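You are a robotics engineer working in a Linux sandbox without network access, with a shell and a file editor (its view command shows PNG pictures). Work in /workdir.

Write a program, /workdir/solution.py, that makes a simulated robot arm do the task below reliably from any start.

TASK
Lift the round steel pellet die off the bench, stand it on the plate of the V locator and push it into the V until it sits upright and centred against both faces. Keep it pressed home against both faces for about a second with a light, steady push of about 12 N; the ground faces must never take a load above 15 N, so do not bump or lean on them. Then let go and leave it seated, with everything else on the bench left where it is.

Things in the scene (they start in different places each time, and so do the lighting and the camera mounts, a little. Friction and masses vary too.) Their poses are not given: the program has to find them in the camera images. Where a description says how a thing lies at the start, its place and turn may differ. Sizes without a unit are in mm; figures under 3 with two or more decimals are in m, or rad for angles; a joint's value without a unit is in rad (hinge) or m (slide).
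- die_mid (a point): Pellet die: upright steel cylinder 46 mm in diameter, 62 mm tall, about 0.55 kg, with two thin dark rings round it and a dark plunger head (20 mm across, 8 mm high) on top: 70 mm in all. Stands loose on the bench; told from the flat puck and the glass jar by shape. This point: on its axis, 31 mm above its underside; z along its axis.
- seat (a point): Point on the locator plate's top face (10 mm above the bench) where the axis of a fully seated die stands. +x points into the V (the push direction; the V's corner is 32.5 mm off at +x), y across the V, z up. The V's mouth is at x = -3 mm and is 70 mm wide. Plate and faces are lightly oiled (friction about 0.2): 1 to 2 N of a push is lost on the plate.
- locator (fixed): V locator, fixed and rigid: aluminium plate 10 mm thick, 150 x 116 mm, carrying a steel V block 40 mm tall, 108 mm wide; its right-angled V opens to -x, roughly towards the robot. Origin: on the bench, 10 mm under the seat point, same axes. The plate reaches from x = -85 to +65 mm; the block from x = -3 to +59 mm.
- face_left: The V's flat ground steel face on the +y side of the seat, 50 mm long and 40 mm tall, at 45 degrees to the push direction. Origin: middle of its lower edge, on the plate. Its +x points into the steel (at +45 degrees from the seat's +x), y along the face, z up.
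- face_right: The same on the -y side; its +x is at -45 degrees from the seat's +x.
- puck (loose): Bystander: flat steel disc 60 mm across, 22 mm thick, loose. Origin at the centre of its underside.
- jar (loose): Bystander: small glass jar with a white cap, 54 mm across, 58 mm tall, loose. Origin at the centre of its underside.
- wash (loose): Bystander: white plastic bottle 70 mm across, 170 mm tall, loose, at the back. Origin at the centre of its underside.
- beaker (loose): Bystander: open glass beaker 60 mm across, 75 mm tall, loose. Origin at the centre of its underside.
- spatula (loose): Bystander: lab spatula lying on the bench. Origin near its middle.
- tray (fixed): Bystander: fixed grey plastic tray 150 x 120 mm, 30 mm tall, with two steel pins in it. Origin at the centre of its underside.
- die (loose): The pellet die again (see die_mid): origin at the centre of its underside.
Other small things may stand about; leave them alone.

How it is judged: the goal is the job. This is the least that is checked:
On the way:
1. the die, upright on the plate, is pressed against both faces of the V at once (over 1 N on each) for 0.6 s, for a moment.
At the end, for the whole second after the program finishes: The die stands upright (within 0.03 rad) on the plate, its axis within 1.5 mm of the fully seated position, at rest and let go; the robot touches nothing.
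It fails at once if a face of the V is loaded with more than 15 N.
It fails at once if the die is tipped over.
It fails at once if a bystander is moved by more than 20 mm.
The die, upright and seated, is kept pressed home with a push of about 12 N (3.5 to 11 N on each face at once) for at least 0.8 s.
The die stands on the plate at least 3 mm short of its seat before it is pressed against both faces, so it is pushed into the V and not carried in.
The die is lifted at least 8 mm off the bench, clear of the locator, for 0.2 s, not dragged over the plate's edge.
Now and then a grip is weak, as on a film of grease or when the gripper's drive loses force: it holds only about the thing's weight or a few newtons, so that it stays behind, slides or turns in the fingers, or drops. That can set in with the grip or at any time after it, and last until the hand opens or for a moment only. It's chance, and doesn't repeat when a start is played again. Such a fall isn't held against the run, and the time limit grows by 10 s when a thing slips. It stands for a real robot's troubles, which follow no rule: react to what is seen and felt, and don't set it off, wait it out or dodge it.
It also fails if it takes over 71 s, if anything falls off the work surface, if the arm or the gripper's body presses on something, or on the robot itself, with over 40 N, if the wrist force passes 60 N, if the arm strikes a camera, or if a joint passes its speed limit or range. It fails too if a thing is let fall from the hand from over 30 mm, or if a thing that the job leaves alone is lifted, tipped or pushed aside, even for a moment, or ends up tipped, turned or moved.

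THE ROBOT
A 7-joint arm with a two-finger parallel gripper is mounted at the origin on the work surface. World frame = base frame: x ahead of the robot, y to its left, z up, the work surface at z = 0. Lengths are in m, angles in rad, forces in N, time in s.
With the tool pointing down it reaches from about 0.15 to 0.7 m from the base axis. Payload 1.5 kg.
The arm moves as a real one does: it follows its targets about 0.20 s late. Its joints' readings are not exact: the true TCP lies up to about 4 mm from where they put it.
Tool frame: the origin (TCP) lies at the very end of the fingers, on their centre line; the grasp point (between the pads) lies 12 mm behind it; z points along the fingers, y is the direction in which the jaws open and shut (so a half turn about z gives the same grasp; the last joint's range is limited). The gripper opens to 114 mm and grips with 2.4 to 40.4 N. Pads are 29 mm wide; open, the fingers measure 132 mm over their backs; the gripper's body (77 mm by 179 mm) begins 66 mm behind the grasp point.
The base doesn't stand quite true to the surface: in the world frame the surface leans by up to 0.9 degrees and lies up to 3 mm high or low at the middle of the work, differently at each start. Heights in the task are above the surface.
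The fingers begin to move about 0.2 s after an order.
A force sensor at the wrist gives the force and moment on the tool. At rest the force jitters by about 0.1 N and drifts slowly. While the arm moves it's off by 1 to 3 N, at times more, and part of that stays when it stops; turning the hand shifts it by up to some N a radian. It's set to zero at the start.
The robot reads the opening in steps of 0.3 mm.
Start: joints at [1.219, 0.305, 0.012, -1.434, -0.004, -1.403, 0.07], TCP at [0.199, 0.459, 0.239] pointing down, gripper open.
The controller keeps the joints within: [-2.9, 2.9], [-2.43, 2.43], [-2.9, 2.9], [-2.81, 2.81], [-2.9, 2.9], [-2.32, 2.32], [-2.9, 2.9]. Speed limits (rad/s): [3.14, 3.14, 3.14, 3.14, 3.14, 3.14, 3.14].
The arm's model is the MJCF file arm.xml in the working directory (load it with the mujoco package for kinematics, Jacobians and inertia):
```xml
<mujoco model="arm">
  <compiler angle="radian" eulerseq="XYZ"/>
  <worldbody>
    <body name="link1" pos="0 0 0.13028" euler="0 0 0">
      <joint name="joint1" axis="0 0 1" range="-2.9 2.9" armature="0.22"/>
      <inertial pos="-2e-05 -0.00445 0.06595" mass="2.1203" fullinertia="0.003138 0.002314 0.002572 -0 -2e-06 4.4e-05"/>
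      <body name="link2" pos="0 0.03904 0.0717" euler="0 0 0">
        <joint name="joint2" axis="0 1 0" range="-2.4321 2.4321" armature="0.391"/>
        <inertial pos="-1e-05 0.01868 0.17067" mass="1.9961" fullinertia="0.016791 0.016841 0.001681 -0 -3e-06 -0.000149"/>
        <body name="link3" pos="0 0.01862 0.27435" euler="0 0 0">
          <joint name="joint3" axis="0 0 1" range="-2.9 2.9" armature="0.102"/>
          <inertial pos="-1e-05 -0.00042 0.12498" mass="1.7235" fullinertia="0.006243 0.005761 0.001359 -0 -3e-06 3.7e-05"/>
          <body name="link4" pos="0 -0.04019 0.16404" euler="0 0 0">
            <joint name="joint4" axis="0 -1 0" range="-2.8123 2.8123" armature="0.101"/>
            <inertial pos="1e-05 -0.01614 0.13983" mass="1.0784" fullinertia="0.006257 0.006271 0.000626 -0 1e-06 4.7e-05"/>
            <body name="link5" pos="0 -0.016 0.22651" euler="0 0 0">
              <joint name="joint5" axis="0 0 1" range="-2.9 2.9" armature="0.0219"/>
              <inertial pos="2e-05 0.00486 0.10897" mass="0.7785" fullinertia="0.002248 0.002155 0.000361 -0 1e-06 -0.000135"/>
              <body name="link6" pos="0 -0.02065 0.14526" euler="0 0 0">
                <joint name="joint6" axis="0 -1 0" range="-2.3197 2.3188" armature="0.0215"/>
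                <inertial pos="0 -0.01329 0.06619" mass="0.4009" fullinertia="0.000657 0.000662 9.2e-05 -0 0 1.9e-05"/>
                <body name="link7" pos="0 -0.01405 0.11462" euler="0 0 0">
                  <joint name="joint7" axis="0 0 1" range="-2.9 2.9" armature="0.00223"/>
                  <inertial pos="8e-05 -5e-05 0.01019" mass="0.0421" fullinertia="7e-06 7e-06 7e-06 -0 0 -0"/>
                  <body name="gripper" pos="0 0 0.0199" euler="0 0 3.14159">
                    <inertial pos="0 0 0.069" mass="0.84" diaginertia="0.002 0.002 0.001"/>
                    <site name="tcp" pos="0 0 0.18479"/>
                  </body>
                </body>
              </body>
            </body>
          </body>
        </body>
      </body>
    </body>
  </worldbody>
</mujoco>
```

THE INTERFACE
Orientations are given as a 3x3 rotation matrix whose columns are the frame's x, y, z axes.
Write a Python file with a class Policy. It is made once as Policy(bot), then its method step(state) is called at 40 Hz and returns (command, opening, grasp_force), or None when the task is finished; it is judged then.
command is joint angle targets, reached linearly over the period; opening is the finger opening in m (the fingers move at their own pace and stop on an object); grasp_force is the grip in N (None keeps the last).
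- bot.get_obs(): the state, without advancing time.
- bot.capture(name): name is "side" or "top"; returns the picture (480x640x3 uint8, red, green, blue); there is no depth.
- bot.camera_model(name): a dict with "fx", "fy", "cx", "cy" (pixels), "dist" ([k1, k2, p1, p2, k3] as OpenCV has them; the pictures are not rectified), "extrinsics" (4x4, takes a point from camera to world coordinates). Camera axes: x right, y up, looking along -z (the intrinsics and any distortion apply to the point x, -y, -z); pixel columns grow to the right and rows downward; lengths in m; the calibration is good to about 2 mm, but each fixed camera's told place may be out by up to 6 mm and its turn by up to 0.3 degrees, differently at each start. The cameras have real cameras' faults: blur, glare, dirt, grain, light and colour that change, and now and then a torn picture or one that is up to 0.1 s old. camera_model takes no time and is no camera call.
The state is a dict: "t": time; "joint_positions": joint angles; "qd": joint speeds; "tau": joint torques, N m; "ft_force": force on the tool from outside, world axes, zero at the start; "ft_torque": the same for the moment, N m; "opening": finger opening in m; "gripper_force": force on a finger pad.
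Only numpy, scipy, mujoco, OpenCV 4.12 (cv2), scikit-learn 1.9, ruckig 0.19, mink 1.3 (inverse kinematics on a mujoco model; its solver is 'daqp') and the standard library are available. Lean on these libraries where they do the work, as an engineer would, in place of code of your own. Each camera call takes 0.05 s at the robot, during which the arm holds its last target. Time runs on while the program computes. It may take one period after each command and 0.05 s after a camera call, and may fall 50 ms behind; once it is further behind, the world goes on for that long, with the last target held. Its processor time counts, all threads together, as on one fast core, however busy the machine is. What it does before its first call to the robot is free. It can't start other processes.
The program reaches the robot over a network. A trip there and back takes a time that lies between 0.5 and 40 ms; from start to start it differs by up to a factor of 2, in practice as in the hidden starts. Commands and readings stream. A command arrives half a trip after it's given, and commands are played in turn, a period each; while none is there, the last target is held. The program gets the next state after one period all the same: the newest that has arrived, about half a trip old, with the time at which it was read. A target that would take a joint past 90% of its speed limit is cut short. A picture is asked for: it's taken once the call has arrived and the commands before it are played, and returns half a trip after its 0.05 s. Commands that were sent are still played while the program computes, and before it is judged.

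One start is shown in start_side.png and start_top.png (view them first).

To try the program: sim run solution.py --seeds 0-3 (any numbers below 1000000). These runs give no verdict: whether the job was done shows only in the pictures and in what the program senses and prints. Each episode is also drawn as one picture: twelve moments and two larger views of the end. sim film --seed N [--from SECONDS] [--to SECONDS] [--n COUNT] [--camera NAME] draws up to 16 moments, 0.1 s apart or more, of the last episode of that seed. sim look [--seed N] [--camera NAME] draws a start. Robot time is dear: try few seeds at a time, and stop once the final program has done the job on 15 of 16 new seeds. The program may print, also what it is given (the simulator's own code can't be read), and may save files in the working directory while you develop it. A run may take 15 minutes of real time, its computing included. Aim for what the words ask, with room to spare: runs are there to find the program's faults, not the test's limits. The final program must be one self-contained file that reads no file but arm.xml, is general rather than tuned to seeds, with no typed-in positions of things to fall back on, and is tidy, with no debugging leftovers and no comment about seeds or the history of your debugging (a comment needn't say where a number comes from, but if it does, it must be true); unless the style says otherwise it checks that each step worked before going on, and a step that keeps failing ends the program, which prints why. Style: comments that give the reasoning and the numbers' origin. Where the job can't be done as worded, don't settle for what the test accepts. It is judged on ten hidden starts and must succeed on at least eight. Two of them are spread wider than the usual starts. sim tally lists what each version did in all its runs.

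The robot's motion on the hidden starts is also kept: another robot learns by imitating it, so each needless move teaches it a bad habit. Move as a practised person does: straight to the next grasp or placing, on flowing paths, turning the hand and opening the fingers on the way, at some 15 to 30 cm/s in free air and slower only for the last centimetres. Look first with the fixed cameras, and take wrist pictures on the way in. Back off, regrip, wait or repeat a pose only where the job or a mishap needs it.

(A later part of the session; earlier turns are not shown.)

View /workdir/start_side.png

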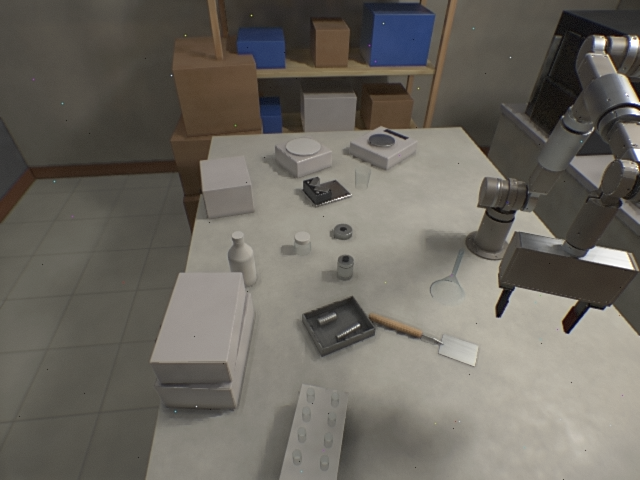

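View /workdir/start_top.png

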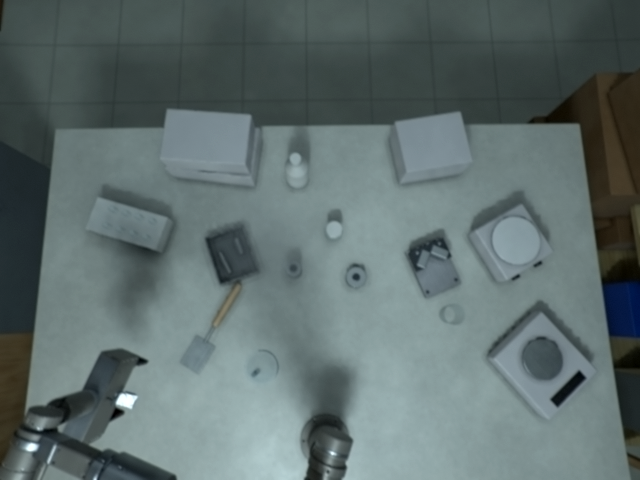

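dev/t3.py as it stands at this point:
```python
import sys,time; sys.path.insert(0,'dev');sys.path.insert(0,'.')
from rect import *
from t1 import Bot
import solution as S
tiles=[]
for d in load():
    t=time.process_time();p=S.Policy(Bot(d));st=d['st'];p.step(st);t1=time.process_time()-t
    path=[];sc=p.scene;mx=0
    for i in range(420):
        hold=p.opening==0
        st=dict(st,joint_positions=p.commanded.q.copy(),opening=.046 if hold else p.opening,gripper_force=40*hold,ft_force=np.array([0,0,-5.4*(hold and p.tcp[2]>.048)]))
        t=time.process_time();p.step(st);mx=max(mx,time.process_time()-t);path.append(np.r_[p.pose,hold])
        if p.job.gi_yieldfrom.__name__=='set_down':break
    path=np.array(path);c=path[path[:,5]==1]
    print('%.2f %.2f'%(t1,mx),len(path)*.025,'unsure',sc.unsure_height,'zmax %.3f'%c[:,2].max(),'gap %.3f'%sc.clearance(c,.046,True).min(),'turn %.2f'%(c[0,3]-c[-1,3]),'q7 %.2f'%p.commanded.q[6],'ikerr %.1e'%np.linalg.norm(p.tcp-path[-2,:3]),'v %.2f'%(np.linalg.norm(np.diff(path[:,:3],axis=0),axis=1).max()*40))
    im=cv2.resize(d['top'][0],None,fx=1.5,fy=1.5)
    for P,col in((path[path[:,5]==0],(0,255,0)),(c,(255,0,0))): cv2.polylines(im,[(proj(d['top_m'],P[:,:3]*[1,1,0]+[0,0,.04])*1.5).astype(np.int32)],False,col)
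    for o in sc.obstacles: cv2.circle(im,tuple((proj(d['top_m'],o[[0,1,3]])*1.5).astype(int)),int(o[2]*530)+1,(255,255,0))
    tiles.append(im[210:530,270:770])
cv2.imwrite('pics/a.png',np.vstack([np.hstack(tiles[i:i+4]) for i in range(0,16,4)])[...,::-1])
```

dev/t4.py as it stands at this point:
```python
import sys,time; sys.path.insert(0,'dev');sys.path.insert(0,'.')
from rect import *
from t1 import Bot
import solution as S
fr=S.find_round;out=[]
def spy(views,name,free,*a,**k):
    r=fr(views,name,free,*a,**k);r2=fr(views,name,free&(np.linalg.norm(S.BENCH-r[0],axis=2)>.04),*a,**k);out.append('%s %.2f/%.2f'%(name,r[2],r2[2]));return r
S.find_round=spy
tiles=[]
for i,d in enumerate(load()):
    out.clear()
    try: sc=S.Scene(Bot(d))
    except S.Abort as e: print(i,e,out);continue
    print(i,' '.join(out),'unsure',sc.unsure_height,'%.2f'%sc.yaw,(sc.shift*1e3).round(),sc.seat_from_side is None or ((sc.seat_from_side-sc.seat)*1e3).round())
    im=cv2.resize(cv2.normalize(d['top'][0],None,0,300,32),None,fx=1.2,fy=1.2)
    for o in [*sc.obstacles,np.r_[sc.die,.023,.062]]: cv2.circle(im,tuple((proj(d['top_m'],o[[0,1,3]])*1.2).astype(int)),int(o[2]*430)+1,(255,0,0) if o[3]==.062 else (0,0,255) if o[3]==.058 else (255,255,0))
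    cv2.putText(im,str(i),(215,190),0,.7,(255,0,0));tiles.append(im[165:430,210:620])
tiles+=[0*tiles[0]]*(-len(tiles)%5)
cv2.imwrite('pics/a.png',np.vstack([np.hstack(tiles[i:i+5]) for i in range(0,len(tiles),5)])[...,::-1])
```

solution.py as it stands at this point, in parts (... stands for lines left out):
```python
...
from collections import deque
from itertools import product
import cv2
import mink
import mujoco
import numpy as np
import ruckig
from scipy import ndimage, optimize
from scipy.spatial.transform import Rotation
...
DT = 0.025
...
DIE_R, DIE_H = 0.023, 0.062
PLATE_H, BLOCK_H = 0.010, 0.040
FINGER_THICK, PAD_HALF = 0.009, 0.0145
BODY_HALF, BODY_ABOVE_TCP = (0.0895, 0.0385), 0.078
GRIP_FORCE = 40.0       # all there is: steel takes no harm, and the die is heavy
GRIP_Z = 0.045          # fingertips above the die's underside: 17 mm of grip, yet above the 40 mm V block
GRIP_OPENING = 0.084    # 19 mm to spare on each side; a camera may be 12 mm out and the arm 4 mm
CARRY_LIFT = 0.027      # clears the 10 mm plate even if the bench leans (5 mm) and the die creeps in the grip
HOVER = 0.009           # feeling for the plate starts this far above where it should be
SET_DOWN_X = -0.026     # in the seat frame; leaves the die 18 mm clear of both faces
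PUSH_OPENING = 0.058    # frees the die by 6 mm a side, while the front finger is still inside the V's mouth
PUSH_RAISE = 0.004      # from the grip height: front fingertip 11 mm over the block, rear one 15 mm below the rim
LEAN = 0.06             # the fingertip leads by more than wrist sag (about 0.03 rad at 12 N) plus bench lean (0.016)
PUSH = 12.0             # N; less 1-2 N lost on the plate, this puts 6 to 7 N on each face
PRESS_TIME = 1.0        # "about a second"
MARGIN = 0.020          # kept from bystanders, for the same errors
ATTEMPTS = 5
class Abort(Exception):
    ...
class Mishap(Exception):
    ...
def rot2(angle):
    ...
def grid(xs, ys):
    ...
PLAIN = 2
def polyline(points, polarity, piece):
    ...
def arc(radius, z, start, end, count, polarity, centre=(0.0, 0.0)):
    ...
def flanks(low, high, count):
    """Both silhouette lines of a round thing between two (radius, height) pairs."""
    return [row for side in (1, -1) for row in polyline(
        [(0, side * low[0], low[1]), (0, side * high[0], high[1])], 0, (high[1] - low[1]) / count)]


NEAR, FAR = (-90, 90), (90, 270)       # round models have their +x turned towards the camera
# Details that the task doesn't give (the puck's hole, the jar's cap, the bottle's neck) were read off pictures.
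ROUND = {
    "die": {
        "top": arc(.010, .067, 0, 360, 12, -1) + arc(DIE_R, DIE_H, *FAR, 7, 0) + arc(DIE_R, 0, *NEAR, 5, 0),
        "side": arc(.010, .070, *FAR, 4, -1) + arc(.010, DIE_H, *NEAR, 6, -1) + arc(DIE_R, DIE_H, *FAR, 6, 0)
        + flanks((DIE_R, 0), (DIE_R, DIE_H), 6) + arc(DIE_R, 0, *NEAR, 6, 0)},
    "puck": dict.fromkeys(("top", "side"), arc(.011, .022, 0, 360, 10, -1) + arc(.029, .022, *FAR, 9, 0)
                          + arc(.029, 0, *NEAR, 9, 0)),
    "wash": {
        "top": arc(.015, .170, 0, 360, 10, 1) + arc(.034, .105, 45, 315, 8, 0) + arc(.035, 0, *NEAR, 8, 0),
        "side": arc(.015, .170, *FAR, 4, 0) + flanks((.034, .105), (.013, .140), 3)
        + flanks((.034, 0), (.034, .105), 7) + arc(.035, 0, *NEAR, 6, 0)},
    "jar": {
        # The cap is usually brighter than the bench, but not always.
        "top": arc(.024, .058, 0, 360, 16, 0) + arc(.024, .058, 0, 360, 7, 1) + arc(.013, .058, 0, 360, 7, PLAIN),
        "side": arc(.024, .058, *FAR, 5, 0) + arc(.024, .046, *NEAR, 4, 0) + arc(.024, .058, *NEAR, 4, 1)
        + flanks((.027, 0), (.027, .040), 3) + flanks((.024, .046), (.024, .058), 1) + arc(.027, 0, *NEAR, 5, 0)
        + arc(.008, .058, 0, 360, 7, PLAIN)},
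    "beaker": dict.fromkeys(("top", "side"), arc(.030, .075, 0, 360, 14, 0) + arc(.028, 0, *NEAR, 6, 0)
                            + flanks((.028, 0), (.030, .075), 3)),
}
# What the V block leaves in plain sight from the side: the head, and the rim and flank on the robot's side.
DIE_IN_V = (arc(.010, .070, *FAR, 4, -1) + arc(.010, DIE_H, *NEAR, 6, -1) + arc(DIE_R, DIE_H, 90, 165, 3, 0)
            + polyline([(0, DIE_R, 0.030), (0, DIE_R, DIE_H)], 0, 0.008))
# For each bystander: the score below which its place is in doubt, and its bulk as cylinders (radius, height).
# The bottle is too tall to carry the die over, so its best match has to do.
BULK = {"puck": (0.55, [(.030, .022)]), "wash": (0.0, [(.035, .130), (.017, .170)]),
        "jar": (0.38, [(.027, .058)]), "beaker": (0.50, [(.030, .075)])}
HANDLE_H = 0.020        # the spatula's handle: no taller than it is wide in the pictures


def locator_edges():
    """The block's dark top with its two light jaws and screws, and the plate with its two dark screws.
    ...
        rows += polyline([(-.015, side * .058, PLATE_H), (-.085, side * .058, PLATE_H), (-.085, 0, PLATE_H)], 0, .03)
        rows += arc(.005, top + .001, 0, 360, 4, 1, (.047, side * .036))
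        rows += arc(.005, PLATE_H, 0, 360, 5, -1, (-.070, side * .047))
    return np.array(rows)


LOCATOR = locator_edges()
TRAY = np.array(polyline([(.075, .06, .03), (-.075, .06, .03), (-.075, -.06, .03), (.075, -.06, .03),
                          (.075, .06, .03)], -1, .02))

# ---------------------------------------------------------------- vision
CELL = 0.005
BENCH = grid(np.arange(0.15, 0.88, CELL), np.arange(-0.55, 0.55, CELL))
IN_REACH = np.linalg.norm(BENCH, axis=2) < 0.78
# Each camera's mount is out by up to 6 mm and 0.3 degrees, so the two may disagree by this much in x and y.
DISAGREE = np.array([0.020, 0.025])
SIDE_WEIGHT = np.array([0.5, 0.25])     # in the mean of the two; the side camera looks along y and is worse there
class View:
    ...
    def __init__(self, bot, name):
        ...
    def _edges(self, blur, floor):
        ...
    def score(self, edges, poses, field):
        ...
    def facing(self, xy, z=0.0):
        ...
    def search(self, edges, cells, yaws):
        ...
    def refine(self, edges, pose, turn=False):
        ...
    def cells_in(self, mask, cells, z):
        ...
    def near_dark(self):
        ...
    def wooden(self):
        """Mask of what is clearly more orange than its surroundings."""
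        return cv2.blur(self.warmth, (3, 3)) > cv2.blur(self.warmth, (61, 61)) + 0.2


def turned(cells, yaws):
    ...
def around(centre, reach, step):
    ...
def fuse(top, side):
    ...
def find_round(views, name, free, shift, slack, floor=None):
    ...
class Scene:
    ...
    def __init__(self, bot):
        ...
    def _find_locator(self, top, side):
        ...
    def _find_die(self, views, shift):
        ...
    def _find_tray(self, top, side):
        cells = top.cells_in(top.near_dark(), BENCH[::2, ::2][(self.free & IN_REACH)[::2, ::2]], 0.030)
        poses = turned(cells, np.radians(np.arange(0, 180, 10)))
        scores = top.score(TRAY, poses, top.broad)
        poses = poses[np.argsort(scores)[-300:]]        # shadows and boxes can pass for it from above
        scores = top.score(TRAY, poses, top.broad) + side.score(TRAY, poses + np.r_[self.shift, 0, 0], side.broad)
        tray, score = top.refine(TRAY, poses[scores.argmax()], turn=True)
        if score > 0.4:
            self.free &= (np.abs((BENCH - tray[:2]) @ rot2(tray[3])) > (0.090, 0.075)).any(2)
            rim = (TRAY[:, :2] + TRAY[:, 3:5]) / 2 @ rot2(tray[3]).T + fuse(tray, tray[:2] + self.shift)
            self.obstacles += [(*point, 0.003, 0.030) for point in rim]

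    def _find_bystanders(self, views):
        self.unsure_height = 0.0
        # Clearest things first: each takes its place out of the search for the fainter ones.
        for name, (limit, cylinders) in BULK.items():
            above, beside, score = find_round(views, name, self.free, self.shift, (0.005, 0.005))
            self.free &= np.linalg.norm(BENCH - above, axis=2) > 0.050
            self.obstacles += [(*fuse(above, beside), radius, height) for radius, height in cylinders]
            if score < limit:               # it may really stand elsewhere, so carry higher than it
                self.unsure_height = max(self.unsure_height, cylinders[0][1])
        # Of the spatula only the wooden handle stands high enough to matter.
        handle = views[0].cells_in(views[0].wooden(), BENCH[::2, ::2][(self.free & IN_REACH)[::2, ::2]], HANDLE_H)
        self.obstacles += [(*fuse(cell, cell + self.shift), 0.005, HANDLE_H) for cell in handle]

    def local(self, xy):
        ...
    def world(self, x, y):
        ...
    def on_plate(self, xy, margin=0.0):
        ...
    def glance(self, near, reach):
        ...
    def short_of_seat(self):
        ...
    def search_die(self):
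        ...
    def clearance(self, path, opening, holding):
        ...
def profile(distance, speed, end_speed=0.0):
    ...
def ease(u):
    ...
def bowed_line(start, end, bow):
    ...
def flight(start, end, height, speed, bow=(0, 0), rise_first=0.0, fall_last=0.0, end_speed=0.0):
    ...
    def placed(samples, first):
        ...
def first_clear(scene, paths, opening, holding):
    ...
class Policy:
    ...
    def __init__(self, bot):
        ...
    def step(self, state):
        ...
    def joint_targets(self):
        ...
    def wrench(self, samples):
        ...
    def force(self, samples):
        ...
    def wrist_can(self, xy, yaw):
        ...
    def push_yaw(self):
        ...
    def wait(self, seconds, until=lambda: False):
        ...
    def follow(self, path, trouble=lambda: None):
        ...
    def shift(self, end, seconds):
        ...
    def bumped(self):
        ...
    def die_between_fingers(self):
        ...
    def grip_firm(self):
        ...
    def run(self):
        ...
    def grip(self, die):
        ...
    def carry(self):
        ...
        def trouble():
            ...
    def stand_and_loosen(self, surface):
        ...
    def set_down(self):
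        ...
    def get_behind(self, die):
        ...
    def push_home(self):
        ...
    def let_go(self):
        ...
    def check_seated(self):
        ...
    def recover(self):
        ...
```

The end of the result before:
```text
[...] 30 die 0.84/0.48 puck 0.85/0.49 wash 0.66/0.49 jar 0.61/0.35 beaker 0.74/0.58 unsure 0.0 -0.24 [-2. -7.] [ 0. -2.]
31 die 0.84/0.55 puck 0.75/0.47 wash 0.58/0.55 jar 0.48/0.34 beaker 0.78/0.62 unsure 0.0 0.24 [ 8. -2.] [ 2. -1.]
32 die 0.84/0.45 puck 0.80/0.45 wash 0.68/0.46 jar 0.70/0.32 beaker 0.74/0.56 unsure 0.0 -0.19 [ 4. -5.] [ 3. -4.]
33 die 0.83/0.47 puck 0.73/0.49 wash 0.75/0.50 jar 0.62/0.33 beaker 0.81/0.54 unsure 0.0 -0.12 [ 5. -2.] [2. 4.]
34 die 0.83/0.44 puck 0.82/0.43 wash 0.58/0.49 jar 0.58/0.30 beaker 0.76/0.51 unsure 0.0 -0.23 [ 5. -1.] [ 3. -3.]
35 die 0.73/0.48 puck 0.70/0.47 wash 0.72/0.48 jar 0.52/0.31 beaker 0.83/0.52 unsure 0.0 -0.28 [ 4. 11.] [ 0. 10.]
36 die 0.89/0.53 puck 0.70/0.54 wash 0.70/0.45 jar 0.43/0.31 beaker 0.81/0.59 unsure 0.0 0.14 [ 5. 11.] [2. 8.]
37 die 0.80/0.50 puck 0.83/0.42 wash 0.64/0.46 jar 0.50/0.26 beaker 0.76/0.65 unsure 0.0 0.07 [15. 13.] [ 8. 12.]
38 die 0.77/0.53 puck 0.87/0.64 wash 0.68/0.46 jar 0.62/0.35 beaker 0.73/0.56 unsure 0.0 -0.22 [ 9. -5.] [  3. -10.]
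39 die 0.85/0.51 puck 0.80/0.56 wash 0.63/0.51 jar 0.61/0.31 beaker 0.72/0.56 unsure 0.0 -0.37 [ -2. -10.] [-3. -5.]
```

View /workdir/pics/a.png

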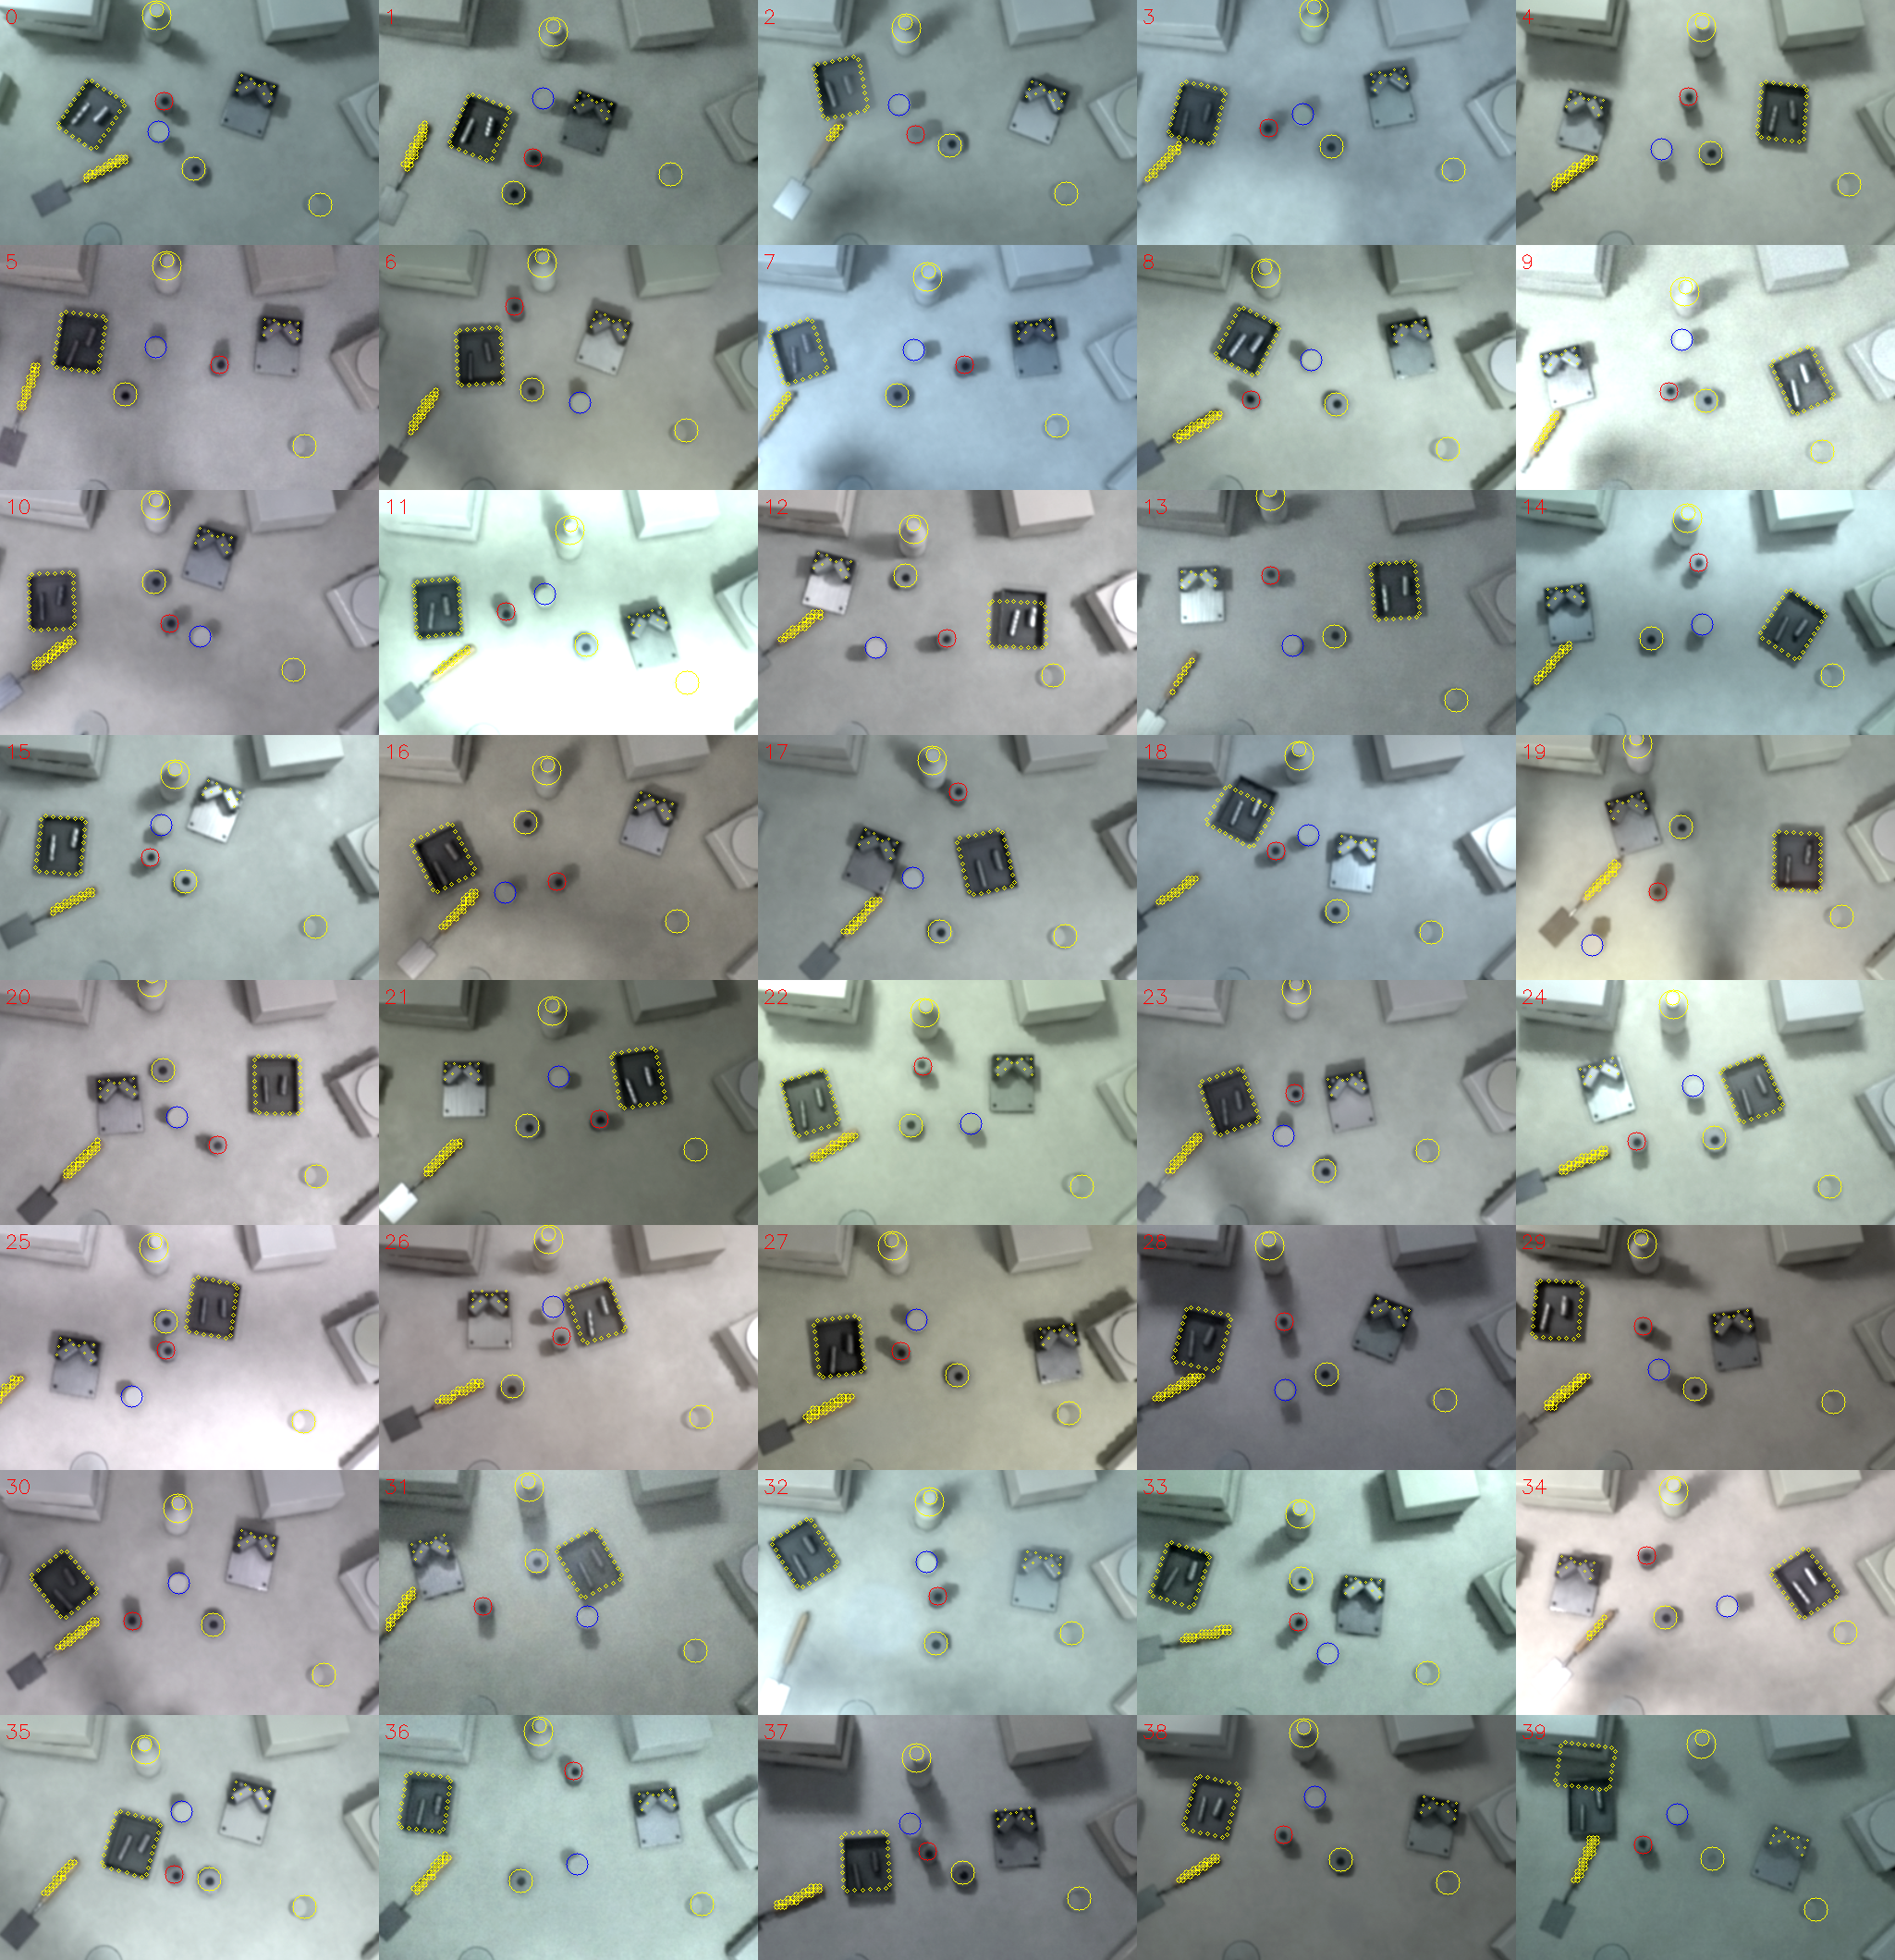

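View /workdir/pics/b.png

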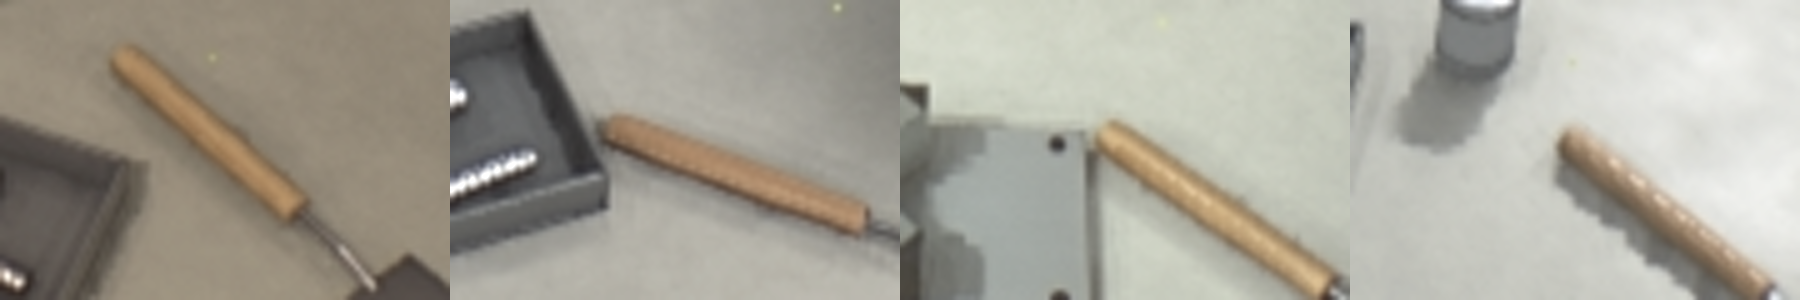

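```bash
cd /workdir; python3 - <<'E'
s=open('solution.py').read()
def R(a,b):
    global s
    assert s.count(a)==1,a
    s=s.replace(a,b)
R('''TRAY = np.array(polyline([(.075, .06, .03), (-.075, .06, .03), (-.075, -.06, .03), (.075, -.06, .03),
                          (.075, .06, .03)], -1, .02))
''','''# The dark tray's outline is its rim on the far side and its foot on the near side.
TRAY_RIM, TRAY_FOOT = (np.array(polyline([(.075, .06, z), (-.075, .06, z), (-.075, -.06, z), (.075, -.06, z),
                                          (.075, .06, z)], -1, .02)) for z in (0.030, 0.0))
TRAY = np.r_[TRAY_RIM, TRAY_FOOT]
''')
a=s.index('        cells = top.cells_in(top.near_dark(), BENCH[::2');b=s.index('    def _find_bystanders')
s=s[:a]+'''        def both(poses):
            return top.score(TRAY, poses, top.broad) + side.score(TRAY, poses + np.r_[self.shift, 0, 0], side.broad)

        cells = top.cells_in(top.near_dark(), BENCH[::2, ::2][(self.free & IN_REACH)[::2, ::2]], 0.030)
        poses = turned(cells, np.radians(np.arange(0, 180, 10)))
        # Shadows and boxes can pass for it from above, so the best few are fitted more finely in both views.
        poses = poses[np.argsort(top.score(TRAY_RIM, poses, top.broad))[-60:]]
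        nudges = turned(around(np.zeros(2), (.004, .004), .004), np.radians([-3.5, 0, 3.5]))
        poses = (poses[:, None] + nudges).reshape(-1, 4)
        tray = poses[both(poses).argmax()]
        self.free &= (np.abs((BENCH - tray[:2]) @ rot2(tray[3])) > (0.090, 0.075)).any(2)
        rim = TRAY_RIM[:, :2] @ rot2(tray[3]).T + fuse(tray, tray[:2] + self.shift)
        self.obstacles += [(*point, 0.003, 0.030) for point in rim]

'''+s[b:]
R("(61, 61)) + 0.2","(61, 61)) + 0.13")
R('"jar": (0.38,','"jar": (0.40,')
open('solution.py','w').write(s)
t=open('dev/t3.py').read()
t=t.replace("for i in range(0,16,4)","for i in range(0,40,5)").replace("tiles[i:i+4]","tiles[i:i+5]").replace("tiles.append(im[210:530,270:770])","tiles.append(cv2.resize(im[210:530,270:770],None,fx=.8,fy=.8,interpolation=3))").replace("p.step(st);t1","p.step(st);t1").replace("d['top'][0],None,fx=1.5","cv2.normalize(d['top'][0],None,0,260,32),None,fx=1.5")
open('dev/t3.py','w').write(t)
E
OMP_NUM_THREADS=1 python3 dev/t3.py | grep -v "die at" | cat -n
```

View /workdir/pics/a.png

```text
     1	0.73 0.01 6.5 unsure 0.0 zmax 0.072 gap 0.021 turn -0.87 q7 -1.55 ikerr 1.0e-09 v 0.29
     2	0.66 0.01 5.95 unsure 0.0 zmax 0.072 gap 0.021 turn 0.00 q7 -1.40 ikerr 7.4e-10 v 0.29
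     3	0.66 0.05 6.95 unsure 0.0 zmax 0.072 gap 0.021 turn 0.00 q7 -1.64 ikerr 1.4e-09 v 0.29
     4	0.81 0.22 7.0 unsure 0.0 zmax 0.090 gap 0.021 turn -0.00 q7 -2.06 ikerr 1.4e-09 v 0.29
     5	0.76 0.05 7.075 unsure 0.0 zmax 0.072 gap 0.020 turn 0.00 q7 -0.80 ikerr 1.0e-09 v 0.30
     6	0.77 0.01 6.7 unsure 0.0 zmax 0.072 gap 0.021 turn 0.00 q7 -1.91 ikerr 2.0e-09 v 0.29
     7	0.78 0.04 6.95 unsure 0.0 zmax 0.072 gap 0.021 turn 0.70 q7 -1.41 ikerr 1.2e-09 v 0.29
     8	0.73 0.02 6.7 unsure 0.0 zmax 0.072 gap 0.021 turn -0.00 q7 -2.11 ikerr 1.5e-09 v 0.29
     9	0.82 0.16 7.2 unsure 0.0 zmax 0.090 gap 0.021 turn 0.00 q7 -2.24 ikerr 1.9e-09 v 0.29
    10	0.79 0.01 6.5 unsure 0.0 zmax 0.072 gap 0.021 turn 0.00 q7 -1.20 ikerr 1.1e-09 v 0.30
    11	0.67 0.01 6.3500000000000005 unsure 0.0 zmax 0.072 gap 0.021 turn 0.00 q7 -1.42 ikerr 2.0e-09 v 0.29
    12	0.70 0.21 7.2250000000000005 unsure 0.0 zmax 0.090 gap 0.020 turn -0.00 q7 -2.33 ikerr 6.7e-10 v 0.29
    13	0.72 0.01 7.15 unsure 0.0 zmax 0.072 gap 0.021 turn 0.00 q7 -0.86 ikerr 1.7e-09 v 0.29
    14	0.66 0.01 6.425000000000001 unsure 0.0 zmax 0.072 gap 0.020 turn -0.00 q7 -1.11 ikerr 1.4e-09 v 0.29
    15	0.73 0.05 7.7 unsure 0.0 zmax 0.072 gap 0.020 turn -1.05 q7 -1.13 ikerr 8.9e-10 v 0.29
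    16	0.72 0.02 6.2 unsure 0.0 zmax 0.072 gap 0.021 turn -0.70 q7 -1.32 ikerr 1.7e-09 v 0.29
    17	0.79 0.01 6.800000000000001 unsure 0.0 zmax 0.072 gap 0.021 turn 0.00 q7 -1.62 ikerr 2.2e-09 v 0.29
    18	0.95 0.22 7.75 unsure 0.0 zmax 0.120 gap 0.016 turn -0.35 q7 -0.82 ikerr 6.4e-10 v 0.29
    19	0.73 0.02 6.3500000000000005 unsure 0.0 zmax 0.072 gap 0.021 turn 0.00 q7 -1.62 ikerr 6.8e-10 v 0.29
    20	0.73 0.01 5.825 unsure 0.0 zmax 0.072 gap 0.021 turn 0.00 q7 -1.59 ikerr 1.1e-09 v 0.29
    21	0.79 0.04 7.050000000000001 unsure 0.0 zmax 0.072 gap 0.021 turn 0.00 q7 -1.37 ikerr 6.4e-10 v 0.29
    22	0.92 0.15 7.625 unsure 0.0 zmax 0.090 gap 0.021 turn 0.00 q7 -1.10 ikerr 1.1e-09 v 0.29
    23	0.80 0.01 7.125 unsure 0.058 zmax 0.120 gap 0.021 turn 0.87 q7 -1.88 ikerr 1.2e-09 v 0.29
    24	0.82 0.03 6.2 unsure 0.0 zmax 0.072 gap 0.021 turn -0.00 q7 -1.98 ikerr 6.9e-10 v 0.29
    25	0.72 0.01 5.575 unsure 0.0 zmax 0.072 gap 0.021 turn 0.00 q7 -1.52 ikerr 1.1e-09 v 0.29
    26	0.70 0.03 6.65 unsure 0.0 zmax 0.072 gap 0.020 turn 0.00 q7 -0.91 ikerr 6.1e-10 v 0.29
    27	0.76 0.01 6.45 unsure 0.0 zmax 0.072 gap 0.021 turn -0.70 q7 -1.24 ikerr 1.3e-09 v 0.29
    28	0.72 0.14 7.4750000000000005 unsure 0.0 zmax 0.090 gap 0.021 turn 0.17 q7 -2.28 ikerr 1.4e-09 v 0.29
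    29	0.76 0.01 6.625 unsure 0.0 zmax 0.072 gap 0.021 turn 0.00 q7 -1.49 ikerr 1.0e-09 v 0.29
    30	0.76 0.04 6.425000000000001 unsure 0.0 zmax 0.072 gap 0.021 turn -0.00 q7 -1.93 ikerr 7.4e-10 v 0.29
    31	0.74 0.13 6.800000000000001 unsure 0.0 zmax 0.090 gap 0.021 turn 0.00 q7 -1.60 ikerr 1.7e-09 v 0.29
    32	0.71 0.01 5.550000000000001 unsure 0.0 zmax 0.072 gap 0.021 turn -0.00 q7 -1.30 ikerr 1.6e-09 v 0.30
    33	0.61 0.01 6.7250000000000005 unsure 0.0 zmax 0.072 gap 0.021 turn -0.35 q7 -1.83 ikerr 1.1e-09 v 0.29
    34	0.75 0.01 5.9750000000000005 unsure 0.0 zmax 0.072 gap 0.021 turn 0.00 q7 -1.65 ikerr 6.5e-10 v 0.29
    35	0.70 0.14 6.575 unsure 0.0 zmax 0.090 gap 0.021 turn 0.00 q7 -0.76 ikerr 1.2e-09 v 0.29
    36	0.71 0.01 6.3500000000000005 unsure 0.0 zmax 0.072 gap 0.021 turn 0.00 q7 -1.54 ikerr 1.1e-09 v 0.29
    37	0.71 0.08 7.550000000000001 unsure 0.0 zmax 0.072 gap 0.020 turn -0.17 q7 -2.16 ikerr 1.8e-09 v 0.29
    38	0.82 0.05 6.65 unsure 0.0 zmax 0.072 gap 0.021 turn -0.52 q7 -2.03 ikerr 9.9e-10 v 0.29
    39	0.78 0.01 7.15 unsure 0.0 zmax 0.072 gap 0.021 turn 0.00 q7 -1.88 ikerr 1.3e-09 v 0.29
    40	0.81 0.13 7.1000000000000005 unsure 0.0 zmax 0.072 gap 0.021 turn 0.00 q7 -1.65 ikerr 7.1e-10 v 0.29
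```

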